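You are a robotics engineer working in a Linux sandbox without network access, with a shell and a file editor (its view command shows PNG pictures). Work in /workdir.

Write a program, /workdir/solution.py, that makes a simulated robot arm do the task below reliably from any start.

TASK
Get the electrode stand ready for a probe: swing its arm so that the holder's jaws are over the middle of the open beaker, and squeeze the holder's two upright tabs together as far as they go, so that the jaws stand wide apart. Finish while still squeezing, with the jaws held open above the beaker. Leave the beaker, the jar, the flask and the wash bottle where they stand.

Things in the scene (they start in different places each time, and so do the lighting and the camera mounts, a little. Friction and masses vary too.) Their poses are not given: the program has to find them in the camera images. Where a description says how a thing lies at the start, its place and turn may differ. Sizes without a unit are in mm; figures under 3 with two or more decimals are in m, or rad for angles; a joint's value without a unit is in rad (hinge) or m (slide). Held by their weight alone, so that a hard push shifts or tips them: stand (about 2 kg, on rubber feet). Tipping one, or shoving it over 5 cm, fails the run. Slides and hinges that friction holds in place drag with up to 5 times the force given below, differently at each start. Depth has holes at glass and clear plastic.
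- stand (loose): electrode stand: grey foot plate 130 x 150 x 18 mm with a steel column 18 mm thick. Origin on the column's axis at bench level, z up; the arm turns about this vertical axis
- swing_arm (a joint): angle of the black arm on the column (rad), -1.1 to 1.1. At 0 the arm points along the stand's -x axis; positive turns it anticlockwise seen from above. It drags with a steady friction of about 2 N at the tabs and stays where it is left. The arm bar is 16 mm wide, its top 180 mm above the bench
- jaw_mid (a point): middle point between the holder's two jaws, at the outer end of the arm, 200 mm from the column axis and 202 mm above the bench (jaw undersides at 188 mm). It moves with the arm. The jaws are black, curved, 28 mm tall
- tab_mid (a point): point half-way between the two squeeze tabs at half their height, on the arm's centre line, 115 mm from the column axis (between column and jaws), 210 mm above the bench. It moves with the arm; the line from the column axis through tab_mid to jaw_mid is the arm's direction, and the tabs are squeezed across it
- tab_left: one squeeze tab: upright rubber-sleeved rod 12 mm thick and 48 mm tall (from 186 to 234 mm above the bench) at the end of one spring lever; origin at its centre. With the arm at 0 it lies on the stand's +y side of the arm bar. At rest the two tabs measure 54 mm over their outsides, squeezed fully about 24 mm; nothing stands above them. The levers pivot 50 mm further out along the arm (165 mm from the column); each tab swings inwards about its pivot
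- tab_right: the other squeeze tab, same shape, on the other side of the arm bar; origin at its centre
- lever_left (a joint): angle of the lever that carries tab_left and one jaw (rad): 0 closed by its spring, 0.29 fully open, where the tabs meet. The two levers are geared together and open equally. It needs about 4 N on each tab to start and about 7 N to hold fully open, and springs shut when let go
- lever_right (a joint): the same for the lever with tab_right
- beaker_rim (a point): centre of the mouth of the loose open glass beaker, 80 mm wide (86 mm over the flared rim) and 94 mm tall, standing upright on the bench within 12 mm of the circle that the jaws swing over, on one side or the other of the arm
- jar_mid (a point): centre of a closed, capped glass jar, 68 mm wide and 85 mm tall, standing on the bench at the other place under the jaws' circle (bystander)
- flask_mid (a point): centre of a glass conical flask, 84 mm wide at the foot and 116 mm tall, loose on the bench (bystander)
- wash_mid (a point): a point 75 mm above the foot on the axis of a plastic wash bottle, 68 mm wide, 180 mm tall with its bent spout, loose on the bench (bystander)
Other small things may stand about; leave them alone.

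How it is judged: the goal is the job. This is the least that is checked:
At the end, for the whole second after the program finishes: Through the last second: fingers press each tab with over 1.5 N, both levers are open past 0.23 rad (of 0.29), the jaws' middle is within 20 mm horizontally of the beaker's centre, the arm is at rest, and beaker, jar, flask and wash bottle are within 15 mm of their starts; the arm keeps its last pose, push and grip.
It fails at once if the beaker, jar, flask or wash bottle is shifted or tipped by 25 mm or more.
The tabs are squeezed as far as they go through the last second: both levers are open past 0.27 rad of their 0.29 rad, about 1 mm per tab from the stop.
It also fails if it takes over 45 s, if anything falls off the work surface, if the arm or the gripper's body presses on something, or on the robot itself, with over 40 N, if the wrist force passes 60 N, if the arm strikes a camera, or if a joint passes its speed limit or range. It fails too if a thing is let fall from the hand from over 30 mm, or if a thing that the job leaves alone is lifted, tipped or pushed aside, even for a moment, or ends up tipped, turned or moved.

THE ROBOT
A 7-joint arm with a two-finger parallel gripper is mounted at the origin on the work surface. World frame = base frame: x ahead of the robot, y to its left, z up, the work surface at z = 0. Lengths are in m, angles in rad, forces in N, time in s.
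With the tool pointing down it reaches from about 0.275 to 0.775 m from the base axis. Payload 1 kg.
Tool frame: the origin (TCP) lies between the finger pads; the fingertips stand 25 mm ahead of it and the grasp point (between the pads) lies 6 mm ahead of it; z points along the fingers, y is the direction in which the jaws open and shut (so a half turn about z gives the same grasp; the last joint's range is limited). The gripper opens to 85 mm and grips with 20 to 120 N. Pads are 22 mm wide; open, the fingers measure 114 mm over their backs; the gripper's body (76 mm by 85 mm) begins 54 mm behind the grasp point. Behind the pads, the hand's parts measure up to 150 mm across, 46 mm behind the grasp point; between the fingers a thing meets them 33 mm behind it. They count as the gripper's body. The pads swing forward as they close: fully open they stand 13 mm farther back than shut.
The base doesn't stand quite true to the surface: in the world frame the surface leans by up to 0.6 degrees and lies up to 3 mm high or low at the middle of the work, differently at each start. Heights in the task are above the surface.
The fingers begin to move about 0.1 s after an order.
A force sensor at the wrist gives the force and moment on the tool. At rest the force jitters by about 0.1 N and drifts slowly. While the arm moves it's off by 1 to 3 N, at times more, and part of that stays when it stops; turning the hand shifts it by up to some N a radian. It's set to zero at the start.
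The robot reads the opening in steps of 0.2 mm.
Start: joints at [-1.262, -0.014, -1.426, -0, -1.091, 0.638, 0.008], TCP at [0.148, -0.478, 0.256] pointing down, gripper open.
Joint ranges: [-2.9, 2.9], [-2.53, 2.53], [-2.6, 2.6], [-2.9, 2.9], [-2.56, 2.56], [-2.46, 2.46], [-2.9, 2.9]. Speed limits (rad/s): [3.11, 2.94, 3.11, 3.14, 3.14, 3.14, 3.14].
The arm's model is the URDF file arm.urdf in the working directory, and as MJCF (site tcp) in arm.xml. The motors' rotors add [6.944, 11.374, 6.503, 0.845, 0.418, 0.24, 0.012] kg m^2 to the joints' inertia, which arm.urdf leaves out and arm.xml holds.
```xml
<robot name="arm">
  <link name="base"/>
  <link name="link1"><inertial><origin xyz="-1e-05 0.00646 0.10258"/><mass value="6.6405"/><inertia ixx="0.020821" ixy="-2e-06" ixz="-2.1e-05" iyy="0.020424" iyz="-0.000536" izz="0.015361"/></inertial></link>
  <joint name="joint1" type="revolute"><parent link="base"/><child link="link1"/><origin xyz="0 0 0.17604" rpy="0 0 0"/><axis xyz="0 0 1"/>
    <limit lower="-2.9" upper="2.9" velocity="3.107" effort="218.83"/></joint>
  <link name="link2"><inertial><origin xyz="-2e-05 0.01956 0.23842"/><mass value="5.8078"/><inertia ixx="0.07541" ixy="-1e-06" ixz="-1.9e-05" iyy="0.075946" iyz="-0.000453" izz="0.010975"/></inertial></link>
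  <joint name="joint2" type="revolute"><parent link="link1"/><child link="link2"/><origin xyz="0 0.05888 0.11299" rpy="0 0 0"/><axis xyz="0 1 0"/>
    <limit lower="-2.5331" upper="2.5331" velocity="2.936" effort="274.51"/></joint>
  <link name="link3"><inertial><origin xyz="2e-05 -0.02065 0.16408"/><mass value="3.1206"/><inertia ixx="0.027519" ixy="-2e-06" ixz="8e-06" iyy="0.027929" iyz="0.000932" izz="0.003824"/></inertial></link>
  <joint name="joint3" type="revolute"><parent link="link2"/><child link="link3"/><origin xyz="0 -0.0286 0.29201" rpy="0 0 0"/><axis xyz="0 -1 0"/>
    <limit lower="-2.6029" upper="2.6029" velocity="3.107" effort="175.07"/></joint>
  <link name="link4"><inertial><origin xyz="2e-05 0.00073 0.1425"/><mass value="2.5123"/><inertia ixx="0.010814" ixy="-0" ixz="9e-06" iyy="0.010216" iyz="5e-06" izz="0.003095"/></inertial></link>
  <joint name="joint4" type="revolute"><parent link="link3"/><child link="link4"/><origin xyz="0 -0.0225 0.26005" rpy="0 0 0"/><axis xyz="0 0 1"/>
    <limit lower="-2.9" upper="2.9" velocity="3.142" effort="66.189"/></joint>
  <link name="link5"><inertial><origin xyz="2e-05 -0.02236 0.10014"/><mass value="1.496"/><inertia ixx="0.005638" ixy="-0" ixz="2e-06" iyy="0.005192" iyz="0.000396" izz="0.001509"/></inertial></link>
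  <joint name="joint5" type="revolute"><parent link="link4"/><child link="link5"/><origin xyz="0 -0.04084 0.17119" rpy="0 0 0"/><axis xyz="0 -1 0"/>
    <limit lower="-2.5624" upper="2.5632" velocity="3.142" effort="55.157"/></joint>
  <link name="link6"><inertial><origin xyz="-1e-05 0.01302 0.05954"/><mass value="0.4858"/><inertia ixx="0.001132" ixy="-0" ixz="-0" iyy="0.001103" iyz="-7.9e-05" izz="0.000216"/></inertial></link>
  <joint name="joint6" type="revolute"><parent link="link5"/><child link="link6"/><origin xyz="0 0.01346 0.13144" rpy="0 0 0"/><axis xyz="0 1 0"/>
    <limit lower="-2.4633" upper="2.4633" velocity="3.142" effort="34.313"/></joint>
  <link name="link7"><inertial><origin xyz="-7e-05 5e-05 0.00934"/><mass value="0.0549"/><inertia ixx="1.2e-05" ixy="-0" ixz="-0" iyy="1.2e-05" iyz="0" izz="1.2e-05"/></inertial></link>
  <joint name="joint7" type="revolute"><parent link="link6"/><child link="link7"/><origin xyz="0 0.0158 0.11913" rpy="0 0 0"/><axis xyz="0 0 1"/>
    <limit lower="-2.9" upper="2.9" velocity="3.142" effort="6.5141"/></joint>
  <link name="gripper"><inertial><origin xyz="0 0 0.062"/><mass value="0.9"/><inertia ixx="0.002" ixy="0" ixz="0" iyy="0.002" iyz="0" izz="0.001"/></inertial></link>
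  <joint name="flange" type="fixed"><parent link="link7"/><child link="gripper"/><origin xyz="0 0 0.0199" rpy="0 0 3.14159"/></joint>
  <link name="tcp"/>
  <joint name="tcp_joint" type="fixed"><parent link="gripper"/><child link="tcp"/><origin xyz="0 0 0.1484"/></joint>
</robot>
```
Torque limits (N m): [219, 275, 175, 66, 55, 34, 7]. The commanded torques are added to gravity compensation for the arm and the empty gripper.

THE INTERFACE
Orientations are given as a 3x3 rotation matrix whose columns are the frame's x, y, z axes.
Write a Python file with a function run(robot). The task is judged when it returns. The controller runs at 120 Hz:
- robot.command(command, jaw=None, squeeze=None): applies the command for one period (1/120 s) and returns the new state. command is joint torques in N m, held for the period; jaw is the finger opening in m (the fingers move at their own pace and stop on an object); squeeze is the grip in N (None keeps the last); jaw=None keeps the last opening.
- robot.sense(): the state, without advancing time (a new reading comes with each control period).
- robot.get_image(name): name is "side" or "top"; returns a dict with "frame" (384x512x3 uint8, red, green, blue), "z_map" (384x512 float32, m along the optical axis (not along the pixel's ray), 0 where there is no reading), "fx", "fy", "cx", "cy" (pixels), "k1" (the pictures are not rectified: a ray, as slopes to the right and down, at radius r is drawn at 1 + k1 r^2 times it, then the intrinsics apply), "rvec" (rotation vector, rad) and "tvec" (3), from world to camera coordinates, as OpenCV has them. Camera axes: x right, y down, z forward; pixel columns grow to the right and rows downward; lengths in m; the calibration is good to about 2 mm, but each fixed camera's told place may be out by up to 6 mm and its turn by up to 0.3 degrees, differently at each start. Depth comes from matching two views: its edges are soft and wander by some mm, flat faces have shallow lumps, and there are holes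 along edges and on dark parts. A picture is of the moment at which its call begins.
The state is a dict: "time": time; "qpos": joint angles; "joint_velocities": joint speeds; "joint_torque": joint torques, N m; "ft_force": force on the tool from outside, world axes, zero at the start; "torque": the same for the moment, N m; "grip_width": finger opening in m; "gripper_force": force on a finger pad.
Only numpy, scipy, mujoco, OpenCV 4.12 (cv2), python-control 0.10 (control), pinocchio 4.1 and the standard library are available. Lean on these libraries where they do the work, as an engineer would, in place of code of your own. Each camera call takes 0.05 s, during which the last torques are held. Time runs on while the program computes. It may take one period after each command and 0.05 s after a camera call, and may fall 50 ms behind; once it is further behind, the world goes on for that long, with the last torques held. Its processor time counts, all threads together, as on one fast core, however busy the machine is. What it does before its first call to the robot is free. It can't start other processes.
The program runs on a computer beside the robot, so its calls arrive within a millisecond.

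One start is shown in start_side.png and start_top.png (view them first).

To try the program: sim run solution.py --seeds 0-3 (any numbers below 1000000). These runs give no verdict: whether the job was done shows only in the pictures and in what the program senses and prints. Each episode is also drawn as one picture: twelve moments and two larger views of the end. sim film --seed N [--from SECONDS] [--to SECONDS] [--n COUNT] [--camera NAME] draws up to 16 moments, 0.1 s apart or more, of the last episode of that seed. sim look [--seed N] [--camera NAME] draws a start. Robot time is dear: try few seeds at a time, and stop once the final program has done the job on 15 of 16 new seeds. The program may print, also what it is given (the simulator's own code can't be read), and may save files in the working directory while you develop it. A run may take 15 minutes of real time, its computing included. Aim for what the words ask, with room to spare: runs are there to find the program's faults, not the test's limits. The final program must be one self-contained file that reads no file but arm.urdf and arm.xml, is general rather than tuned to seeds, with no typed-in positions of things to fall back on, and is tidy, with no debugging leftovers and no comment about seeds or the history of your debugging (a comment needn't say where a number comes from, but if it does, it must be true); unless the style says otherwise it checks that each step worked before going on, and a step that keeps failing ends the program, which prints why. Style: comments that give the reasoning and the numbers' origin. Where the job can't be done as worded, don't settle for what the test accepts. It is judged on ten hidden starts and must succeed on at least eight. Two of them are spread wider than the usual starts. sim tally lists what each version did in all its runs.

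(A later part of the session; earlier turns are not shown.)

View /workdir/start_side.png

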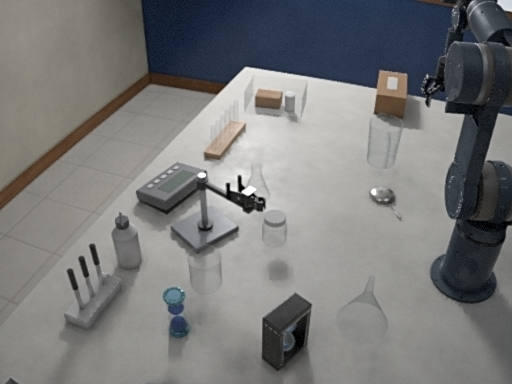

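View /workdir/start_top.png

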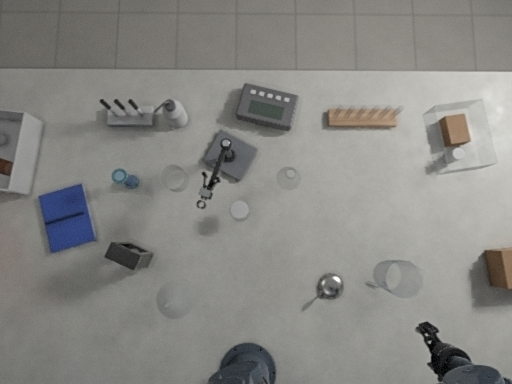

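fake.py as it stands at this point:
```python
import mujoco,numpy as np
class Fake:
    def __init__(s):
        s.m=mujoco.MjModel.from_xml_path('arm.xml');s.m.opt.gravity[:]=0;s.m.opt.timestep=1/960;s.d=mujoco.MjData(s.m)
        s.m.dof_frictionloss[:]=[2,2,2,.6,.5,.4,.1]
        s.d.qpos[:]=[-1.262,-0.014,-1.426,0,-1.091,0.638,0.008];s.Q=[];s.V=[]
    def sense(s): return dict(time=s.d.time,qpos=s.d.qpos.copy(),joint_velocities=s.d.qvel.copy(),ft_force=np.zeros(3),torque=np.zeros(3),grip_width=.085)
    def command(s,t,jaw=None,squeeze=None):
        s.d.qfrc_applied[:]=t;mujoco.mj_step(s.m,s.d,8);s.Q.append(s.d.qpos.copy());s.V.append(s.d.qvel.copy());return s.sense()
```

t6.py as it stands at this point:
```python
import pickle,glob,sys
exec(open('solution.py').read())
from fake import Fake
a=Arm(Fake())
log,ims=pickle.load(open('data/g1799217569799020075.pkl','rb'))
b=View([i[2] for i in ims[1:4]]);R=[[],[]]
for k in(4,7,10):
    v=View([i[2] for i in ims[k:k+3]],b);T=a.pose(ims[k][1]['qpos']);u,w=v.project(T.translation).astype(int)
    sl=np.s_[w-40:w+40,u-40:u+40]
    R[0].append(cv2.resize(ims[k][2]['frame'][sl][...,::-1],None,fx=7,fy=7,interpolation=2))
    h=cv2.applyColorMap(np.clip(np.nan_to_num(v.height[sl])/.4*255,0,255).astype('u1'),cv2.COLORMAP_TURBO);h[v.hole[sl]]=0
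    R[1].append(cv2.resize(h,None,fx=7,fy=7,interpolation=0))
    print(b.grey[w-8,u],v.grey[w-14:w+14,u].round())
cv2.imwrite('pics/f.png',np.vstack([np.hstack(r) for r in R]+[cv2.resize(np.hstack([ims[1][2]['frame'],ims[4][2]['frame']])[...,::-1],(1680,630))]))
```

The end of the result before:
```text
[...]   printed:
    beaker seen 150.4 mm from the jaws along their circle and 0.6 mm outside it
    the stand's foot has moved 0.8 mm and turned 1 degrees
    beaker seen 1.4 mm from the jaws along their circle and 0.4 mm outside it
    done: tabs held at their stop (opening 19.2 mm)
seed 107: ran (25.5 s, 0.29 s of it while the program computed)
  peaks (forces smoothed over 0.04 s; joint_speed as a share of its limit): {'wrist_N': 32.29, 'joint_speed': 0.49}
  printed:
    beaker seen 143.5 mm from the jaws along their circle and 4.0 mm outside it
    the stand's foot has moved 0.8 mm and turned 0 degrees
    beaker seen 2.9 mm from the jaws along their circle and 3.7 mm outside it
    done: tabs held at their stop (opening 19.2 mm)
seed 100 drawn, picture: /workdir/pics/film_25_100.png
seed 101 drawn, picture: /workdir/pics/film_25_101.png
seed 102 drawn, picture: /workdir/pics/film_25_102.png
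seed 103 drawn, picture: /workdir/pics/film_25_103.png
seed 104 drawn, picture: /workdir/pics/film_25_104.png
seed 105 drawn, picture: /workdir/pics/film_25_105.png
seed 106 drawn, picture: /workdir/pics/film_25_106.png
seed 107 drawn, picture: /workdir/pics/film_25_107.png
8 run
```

```bash
cd /workdir; cat > ends.py <<'E'
import cv2,glob,sys,numpy as np
T=[]
for s in range(int(sys.argv[1]),int(sys.argv[1])+8):
    im=cv2.imread(glob.glob('pics/film_*_%d.png'%s)[0]);c=im[675+110:675+370,600+140:600+440].astype(float)
    c=(255*(c/np.percentile(c,98)).clip(0,1)**.8).astype('u1')
    c=cv2.resize(c,None,fx=2,fy=2,interpolation=2);cv2.putText(c,str(s),(5,25),0,.9,(0,0,255),2);T.append(c)
T.append(T[0]*0)
cv2.imwrite('pics/f.png',np.vstack([np.hstack(T[i:i+3]) for i in(0,3,6)]))
E
python ends.py 100
```

View /workdir/pics/f.png

View /workdir/pics/film_25_103.png

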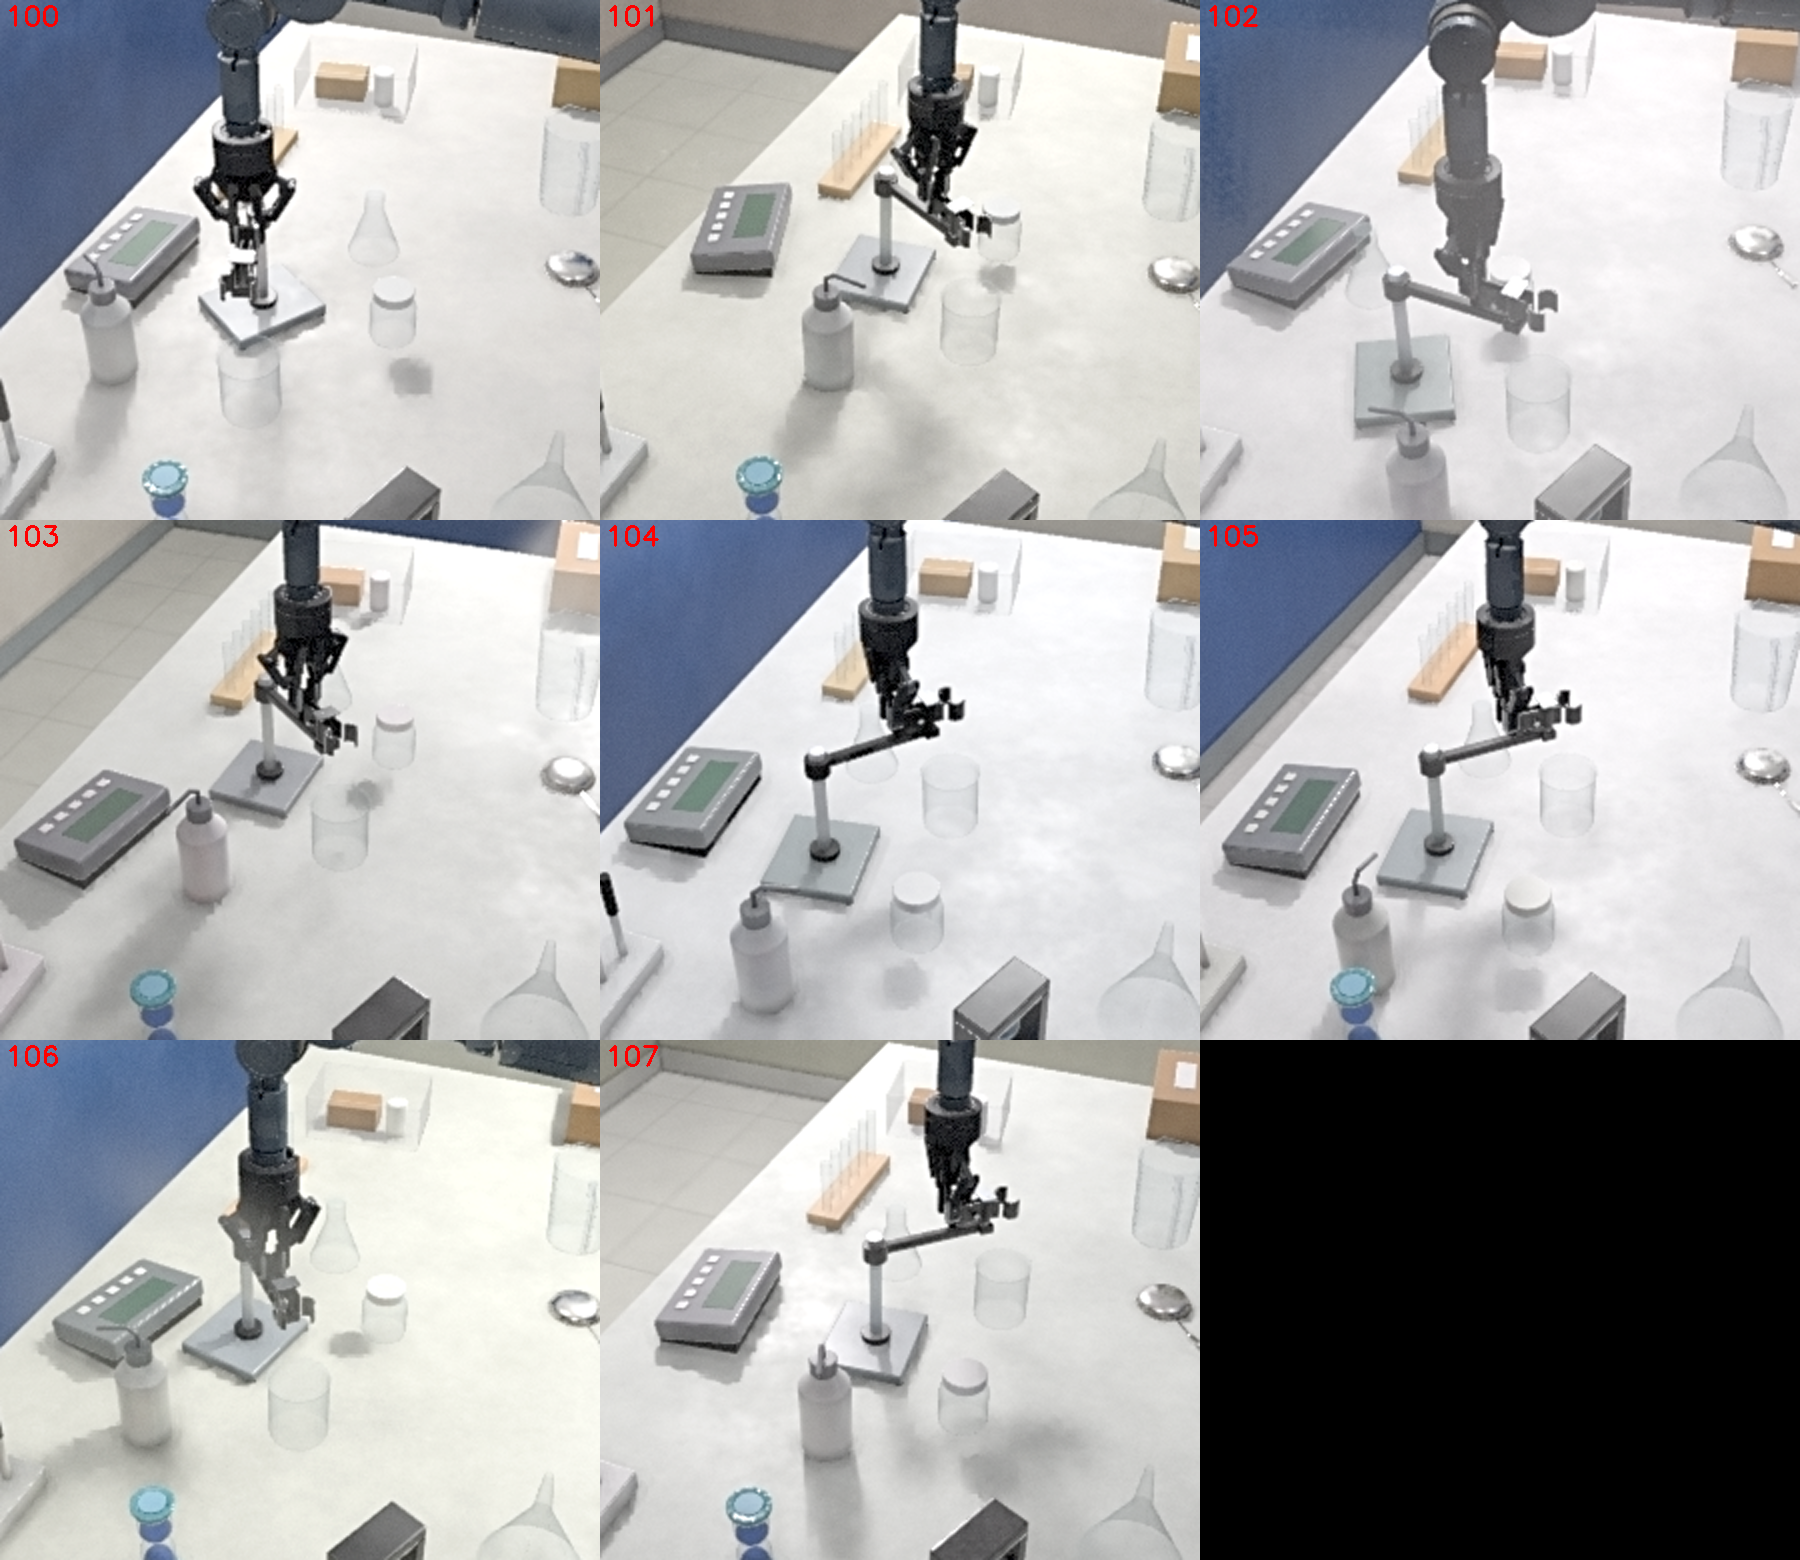

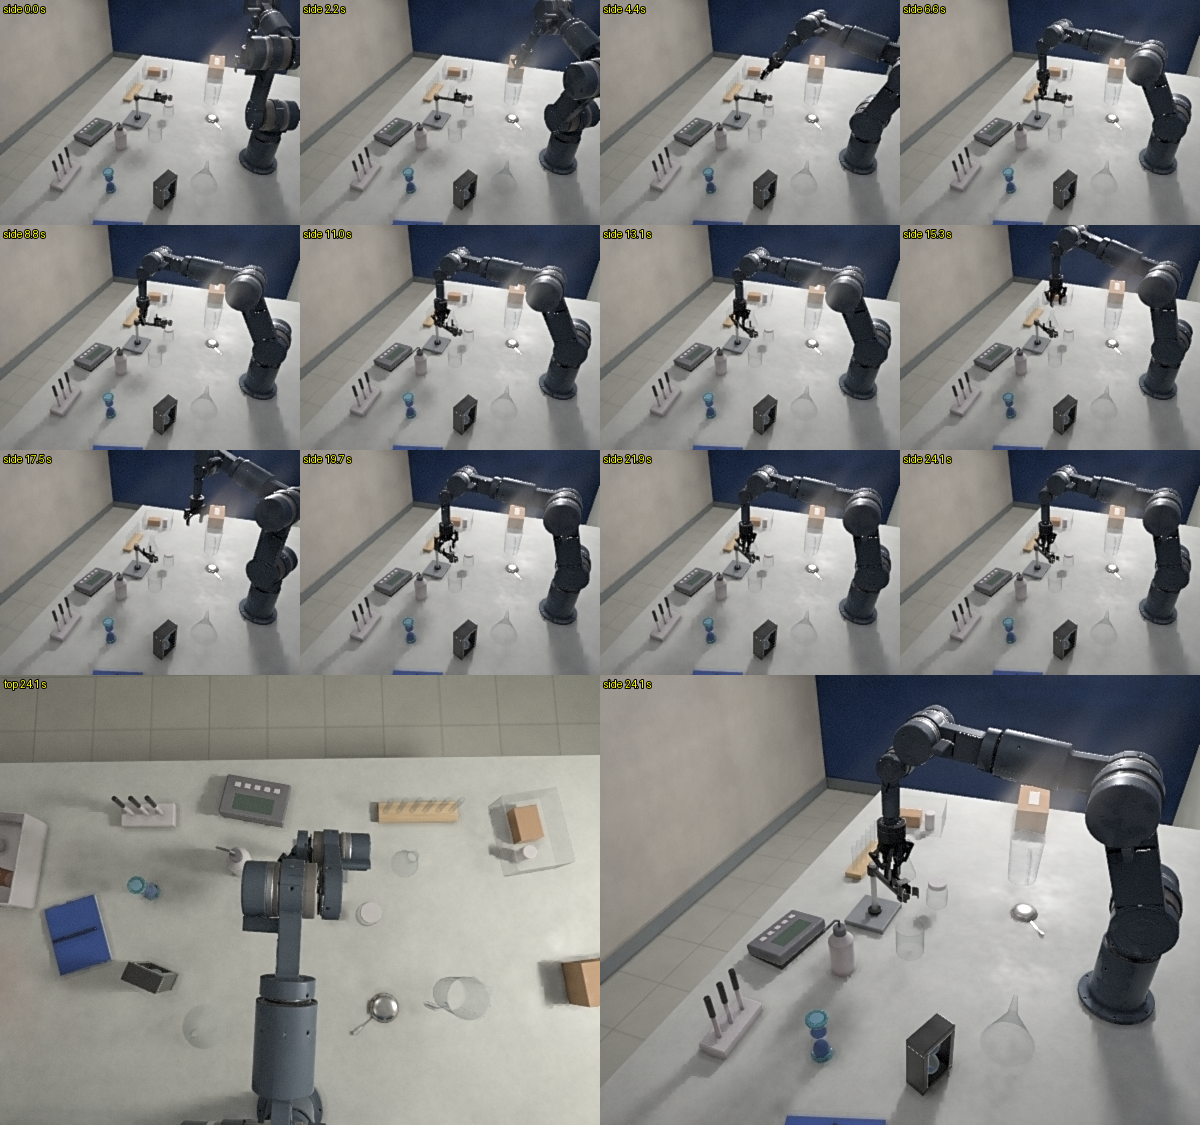

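```bash
cd /workdir; cat > t8.py <<'E'
import pickle,glob,numpy as np,solution as S
from fake import Fake
a=S.Arm(Fake());rng=np.random.default_rng(0)
for haze,gain in((0,1),(.35,1),(.5,1),(0,.3)):
    out=[]
    for f in sorted(glob.glob('data/g*.pkl')):
        log,ims=pickle.load(open(f,'rb'))
        def V(k,h,g,l=None): return S.View([dict(i[2],frame=(g*(i[2]['frame']*(1-h)+h*190)+rng.normal(0,2,(384,512,3))).clip(0,255).astype('u1')) for i in ims[k:k+3]],l)
        def go(h,g):
            b=V(1,h,g);s=S.find_stand(b);return np.r_[s.at(.2),S.find_camera_shift(V(4,h,g,b),b,a.pose(ims[4][1]['qpos']))].astype(float)
        try: out.append('%.1f'%(1e3*np.abs(go(haze,gain)-go(0,1)).max()))
        except Exception as e: out.append(str(e)[-16:])
    print(haze,gain,out)
E
python t8.py
```

```text
0 1 ['0.0', '0.0', '0.1', '0.3', '0.1', '0.1', '0.0', '0.0', '0.3', '0.0', '0.0']
0.35 1 ['1.0', '0.9', '1.6', '0.9', '1.1', '0.6', '1.5', '0.8', '0.3', '0.4', '1.2']
0.5 1 [' (contrast 0.75)', '1.3', ' (contrast 0.79)', '2.0', ' (contrast 0.76)', '1.7', ' (contrast 0.62)', ' (contrast 0.76)', ' (contrast 0.78)', ' (contrast 0.75)', ' (contrast 0.62)']
0 0.3 ['0.3', '0.0', '0.1', '0.3', '0.3', '0.1', '0.2', '0.0', '0.1', '0.1', '0.4']
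```

```bash
cd /workdir; python - <<'E'
import cv2,glob,numpy as np
for f in sorted(glob.glob('pics/film_25_*'))+sorted(glob.glob('pics/film_1[07]_*')):
    im=cv2.imread(f,0)[700:]
    print(f,[ (np.percentile(a,.3),np.median(a)) for a in (im[60:300,150:450],im[60:300,780:1000])])
E
sim run solution.py --seeds 108-115; python ends.py 108
```

View /workdir/pics/f.png

```text
pics/film_25_100.png [(np.float64(50.0), np.float64(166.0)), (np.float64(2.0), np.float64(189.0))]
pics/film_25_101.png [(np.float64(25.0), np.float64(163.0)), (np.float64(0.0), np.float64(165.0))]
pics/film_25_102.png [(np.float64(39.0), np.float64(170.0)), (np.float64(43.0), np.float64(189.0))]
pics/film_25_103.png [(np.float64(28.0), np.float64(160.0)), (np.float64(1.0), np.float64(171.0))]
pics/film_25_104.png [(np.float64(26.0), np.float64(169.0)), (np.float64(0.0), np.float64(193.0))]
pics/film_25_105.png [(np.float64(22.0), np.float64(158.0)), (np.float64(7.0), np.float64(193.0))]
pics/film_25_106.png [(np.float64(27.0), np.float64(168.0)), (np.float64(15.0), np.float64(166.0))]
pics/film_25_107.png [(np.float64(27.0), np.float64(162.0)), (np.float64(3.0), np.float64(172.0))]
pics/film_10_1.png [(np.float64(36.0), np.float64(165.0)), (np.float64(0.0), np.float64(88.0))]
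pics/film_10_2.png [(np.float64(21.0), np.float64(153.0)), (np.float64(0.0), np.float64(176.0))]
pics/film_10_3.png [(np.float64(27.0), np.float64(159.0)), (np.float64(8.0), np.float64(166.0))]
pics/film_10_4.png [(np.float64(25.0), np.float64(159.0)), (np.float64(38.0), np.float64(166.0))]
pics/film_17_6.png [(np.float64(43.0), np.float64(162.0)), (np.float64(0.0), np.float64(139.0))]
pics/film_17_7.png [(np.float64(23.0), np.float64(162.0)), (np.float64(16.0), np.float64(179.0))]
seed 108: ran (24.73 s, 0.51 s of it while the program computed)
  peaks (forces smoothed over 0.04 s; joint_speed as a share of its limit): {'wrist_N': 32.36, 'joint_speed': 0.49}
  printed:
    beaker seen 160.7 mm from the jaws along their circle and 2.4 mm outside it
    the stand's foot has moved 0.7 mm and turned -1 degrees
    beaker seen 1.4 mm from the jaws along their circle and 2.2 mm outside it
    done: tabs held at their stop (opening 19.2 mm)
seed 109: ran (23.64 s, 0.62 s of it while the program computed)
  peaks (forces smoothed over 0.04 s; joint_speed as a share of its limit): {'wrist_N': 32.1, 'joint_speed': 0.52}
  printed:
    beaker seen 135.6 mm from the jaws along their circle and -2.1 mm outside it
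    the stand's foot has moved 0.8 mm and turned 0 degrees
    beaker seen 1.7 mm from the jaws along their circle and -2.5 mm outside it
    done: tabs held at their stop (opening 19.4 mm)
seed 110: ran (24.79 s, 0.68 s of it while the program computed)
  peaks (forces smoothed over 0.04 s; joint_speed as a share of its limit): {'wrist_N': 31.48, 'joint_speed': 0.54}
  printed:
    beaker seen 169.1 mm from the jaws along their circle and 1.1 mm outside it
    the stand's foot has moved 0.2 mm and turned 1 degrees
    beaker seen 1.4 mm from the jaws along their circle and 1.2 mm outside it
    done: tabs held at their stop (opening 19.2 mm)
seed 111: ran (23.34 s, 0.47 s of it while the program computed)
  peaks (forces smoothed over 0.04 s; joint_speed as a share of its limit): {'wrist_N': 32.36, 'joint_speed': 0.48}
  printed:
    beaker seen 133.5 mm from the jaws along their circle and -3.9 mm outside it
    the stand's foot has moved 0.7 mm and turned -0 degrees
    beaker seen 1.9 mm from the jaws along their circle and -4.6 mm outside it
    done: tabs held at their stop (opening 19.4 mm)
seed 112: ran (24.92 s, 0.62 s of it while the program computed)
  peaks (forces smoothed over 0.04 s; joint_speed as a share of its limit): {'wrist_N': 29.59, 'joint_speed': 0.52}
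  printed:
    beaker seen 171.5 mm from the jaws along their circle and -2.2 mm outside it
    the stand's foot has moved 0.3 mm and turned 1 degrees
    beaker seen 0.7 mm from the jaws along their circle and -2.3 mm outside it
    done: tabs held at their stop (opening 19.0 mm)
seed 113: ran (22.87 s, 0.62 s of it while the program computed)
  peaks (forces smoothed over 0.04 s; joint_speed as a share of its limit): {'wrist_N': 33.76, 'joint_speed': 0.5}
  printed:
    beaker seen 117.4 mm from the jaws along their circle and -5.2 mm outside it
    the stand's foot has moved 0.3 mm and turned -1 degrees
    beaker seen 0.9 mm from the jaws along their circle and -5.2 mm outside it
    done: tabs held at their stop (opening 19.4 mm)
seed 114: ran (23.75 s, 0.81 s of it while the program computed)
  peaks (forces smoothed over 0.04 s; joint_speed as a share of its limit): {'wrist_N': 29.83, 'joint_speed': 0.39}
  printed:
    beaker seen 118.9 mm from the jaws along their circle and -4.7 mm outside it
    the stand's foot has moved 0.4 mm and turned -1 degrees
    beaker seen 1.7 mm from the jaws along their circle and -4.3 mm outside it
    done: tabs held at their stop (opening 19.0 mm)
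seed 115: ran (25.64 s, 0.51 s of it while the program computed)
  peaks (forces smoothed over 0.04 s; joint_speed as a share of its limit): {'wrist_N': 31.0, 'joint_speed': 0.51}
  printed:
    beaker seen 176.3 mm from the jaws along their circle and 1.0 mm outside it
    the stand's foot has moved 1.0 mm and turned 0 degrees
    beaker seen 3.1 mm from the jaws along their circle and 1.5 mm outside it
    done: tabs held at their stop (opening 19.0 mm)
seed 108 drawn, picture: /workdir/pics/film_33_108.png
seed 109 drawn, picture: /workdir/pics/film_33_109.png
seed 110 drawn, picture: /workdir/pics/film_33_110.png
seed 111 drawn, picture: /workdir/pics/film_33_111.png
seed 112 drawn, picture: /workdir/pics/film_33_112.png
seed 113 drawn, picture: /workdir/pics/film_33_113.png
seed 114 drawn, picture: /workdir/pics/film_33_114.png
seed 115 drawn, picture: /workdir/pics/film_33_115.png
8 run
```

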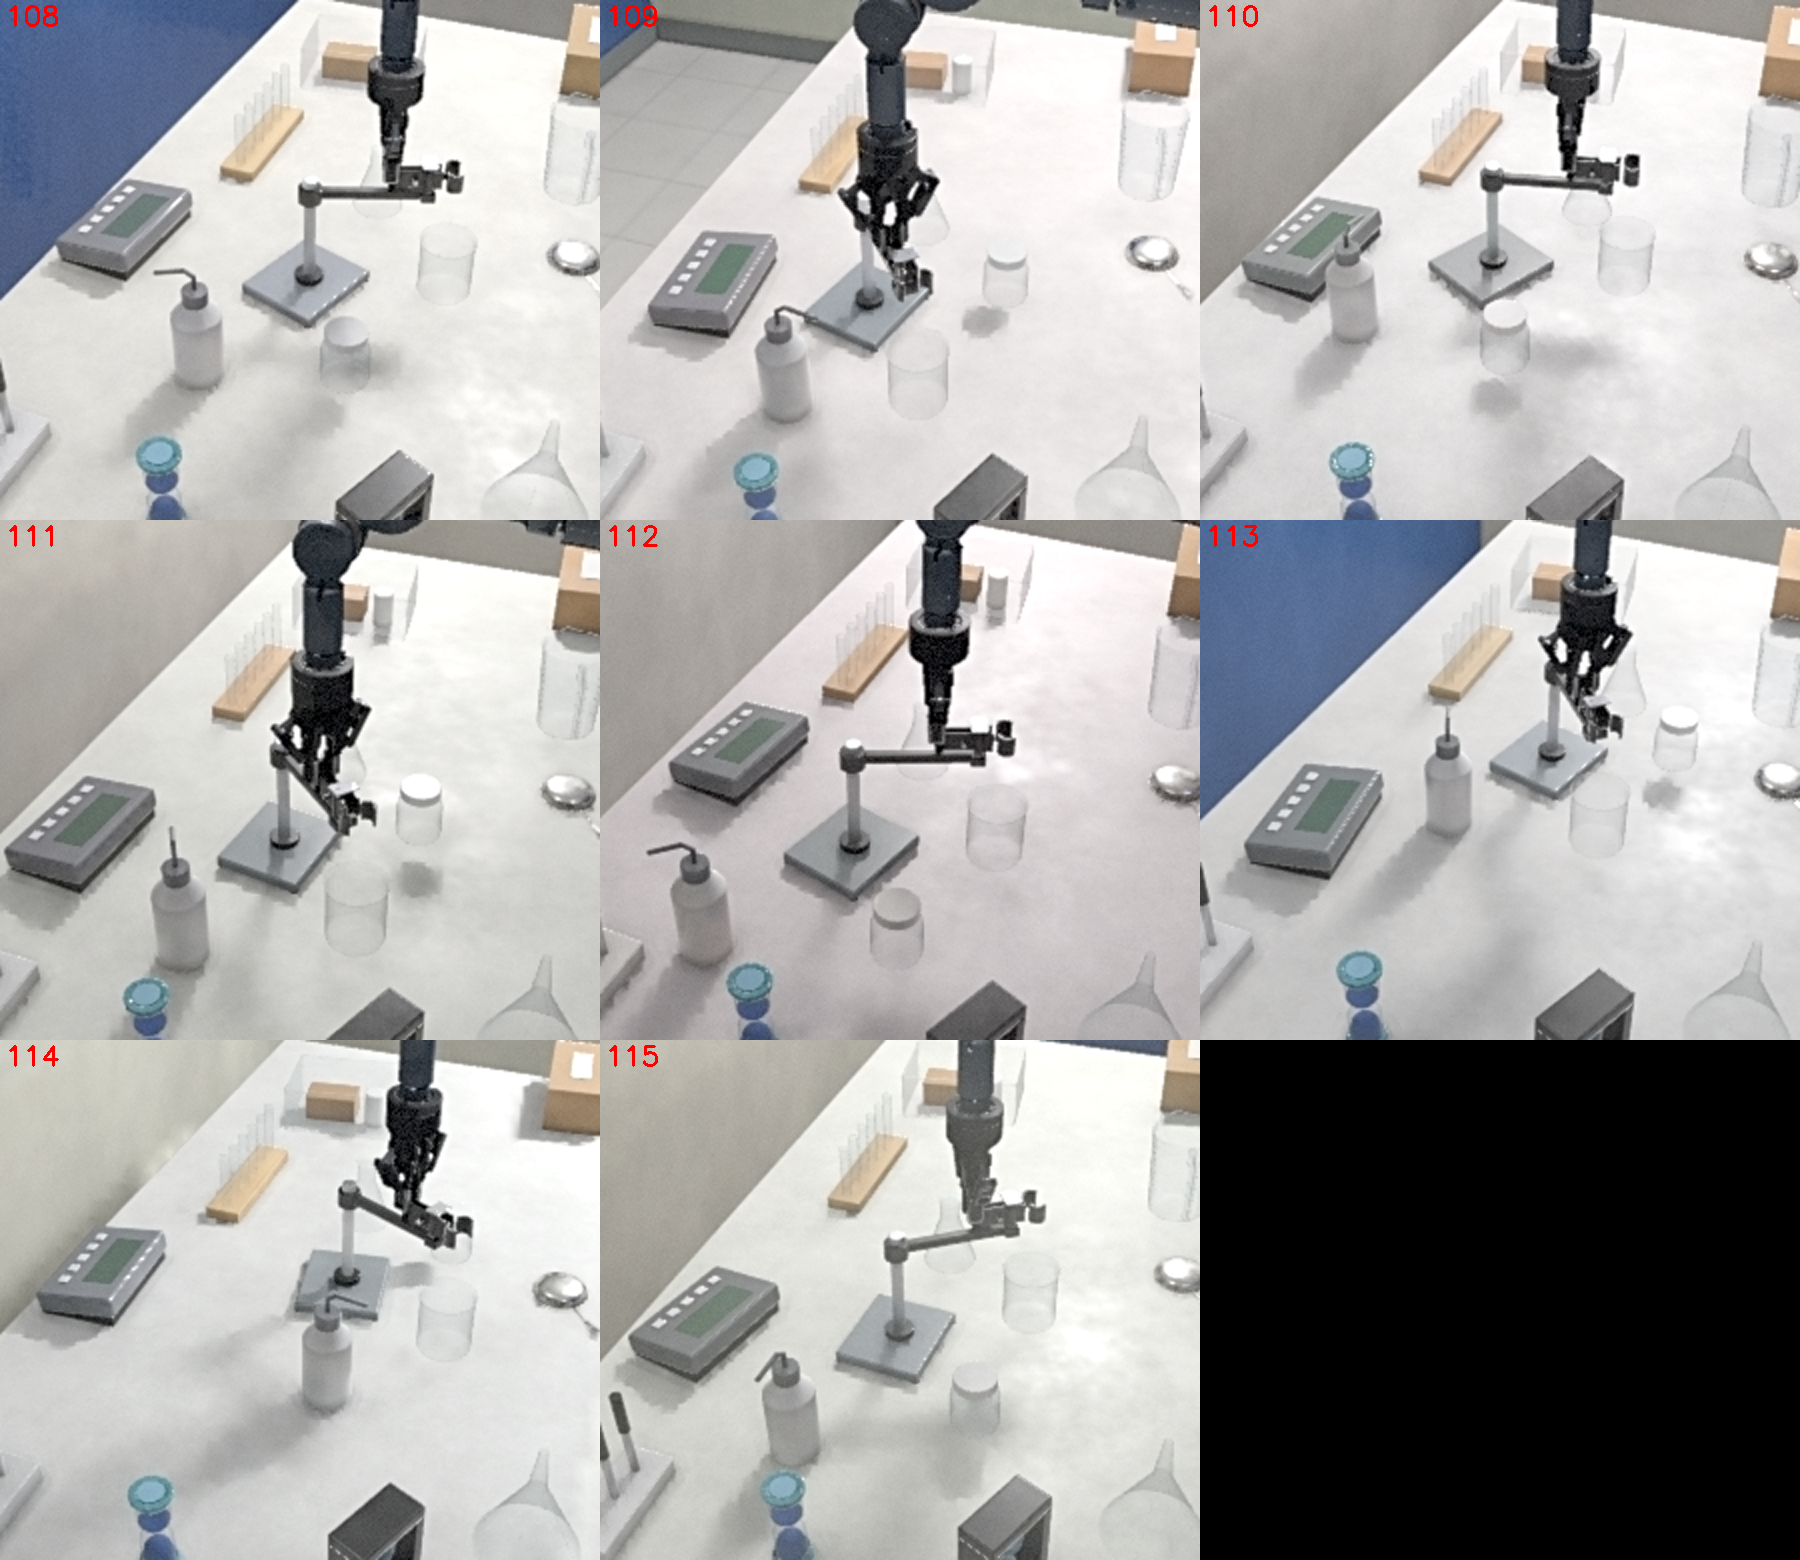

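```bash
cd /workdir; sim tally | tail -30; rm -rf data __pycache__; find . -maxdepth 1 -name '*.py' ! -name solution.py -delete; ls; grep -n -i -E 'seed|debug|pickle|open\(' solution.py; wc -l solution.py
```

```text
version 1, capture.py: 4 runs, on seeds 0-3; peak wrist force 0 N, highest fall 0 mm, largest shift of a thing to be left alone 0 mm
version 2, exp.py: 2 runs, on seeds 0-1; peak wrist force 8 N, highest fall 0 mm, largest shift of a thing to be left alone 0 mm
version 3, dbg.py: 4 runs, on seeds 1-4; peak wrist force 8 N, highest fall 0 mm, largest shift of a thing to be left alone 0 mm
version 4, dbg.py: 2 runs, on seeds 2-3; peak wrist force 37 N, highest fall 0 mm, largest shift of a thing to be left alone 0 mm
version 5, dbg.py: 3 runs, on seeds 2,5-6; peak wrist force 31 N, highest fall 0 mm, largest shift of a thing to be left alone 0 mm
version 6, dbg.py: 2 runs, on seeds 6-7; peak wrist force 34 N, highest fall 0 mm, largest shift of a thing to be left alone 0 mm
version 7, solution.py as it stands: 16 runs, on seeds 100-115; peak wrist force 37 N, highest fall 0 mm, largest shift of a thing to be left alone 0 mm
arm.urdf
arm.xml
pics
solution.py
start_side.png
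start_top.png
669 solution.py
```

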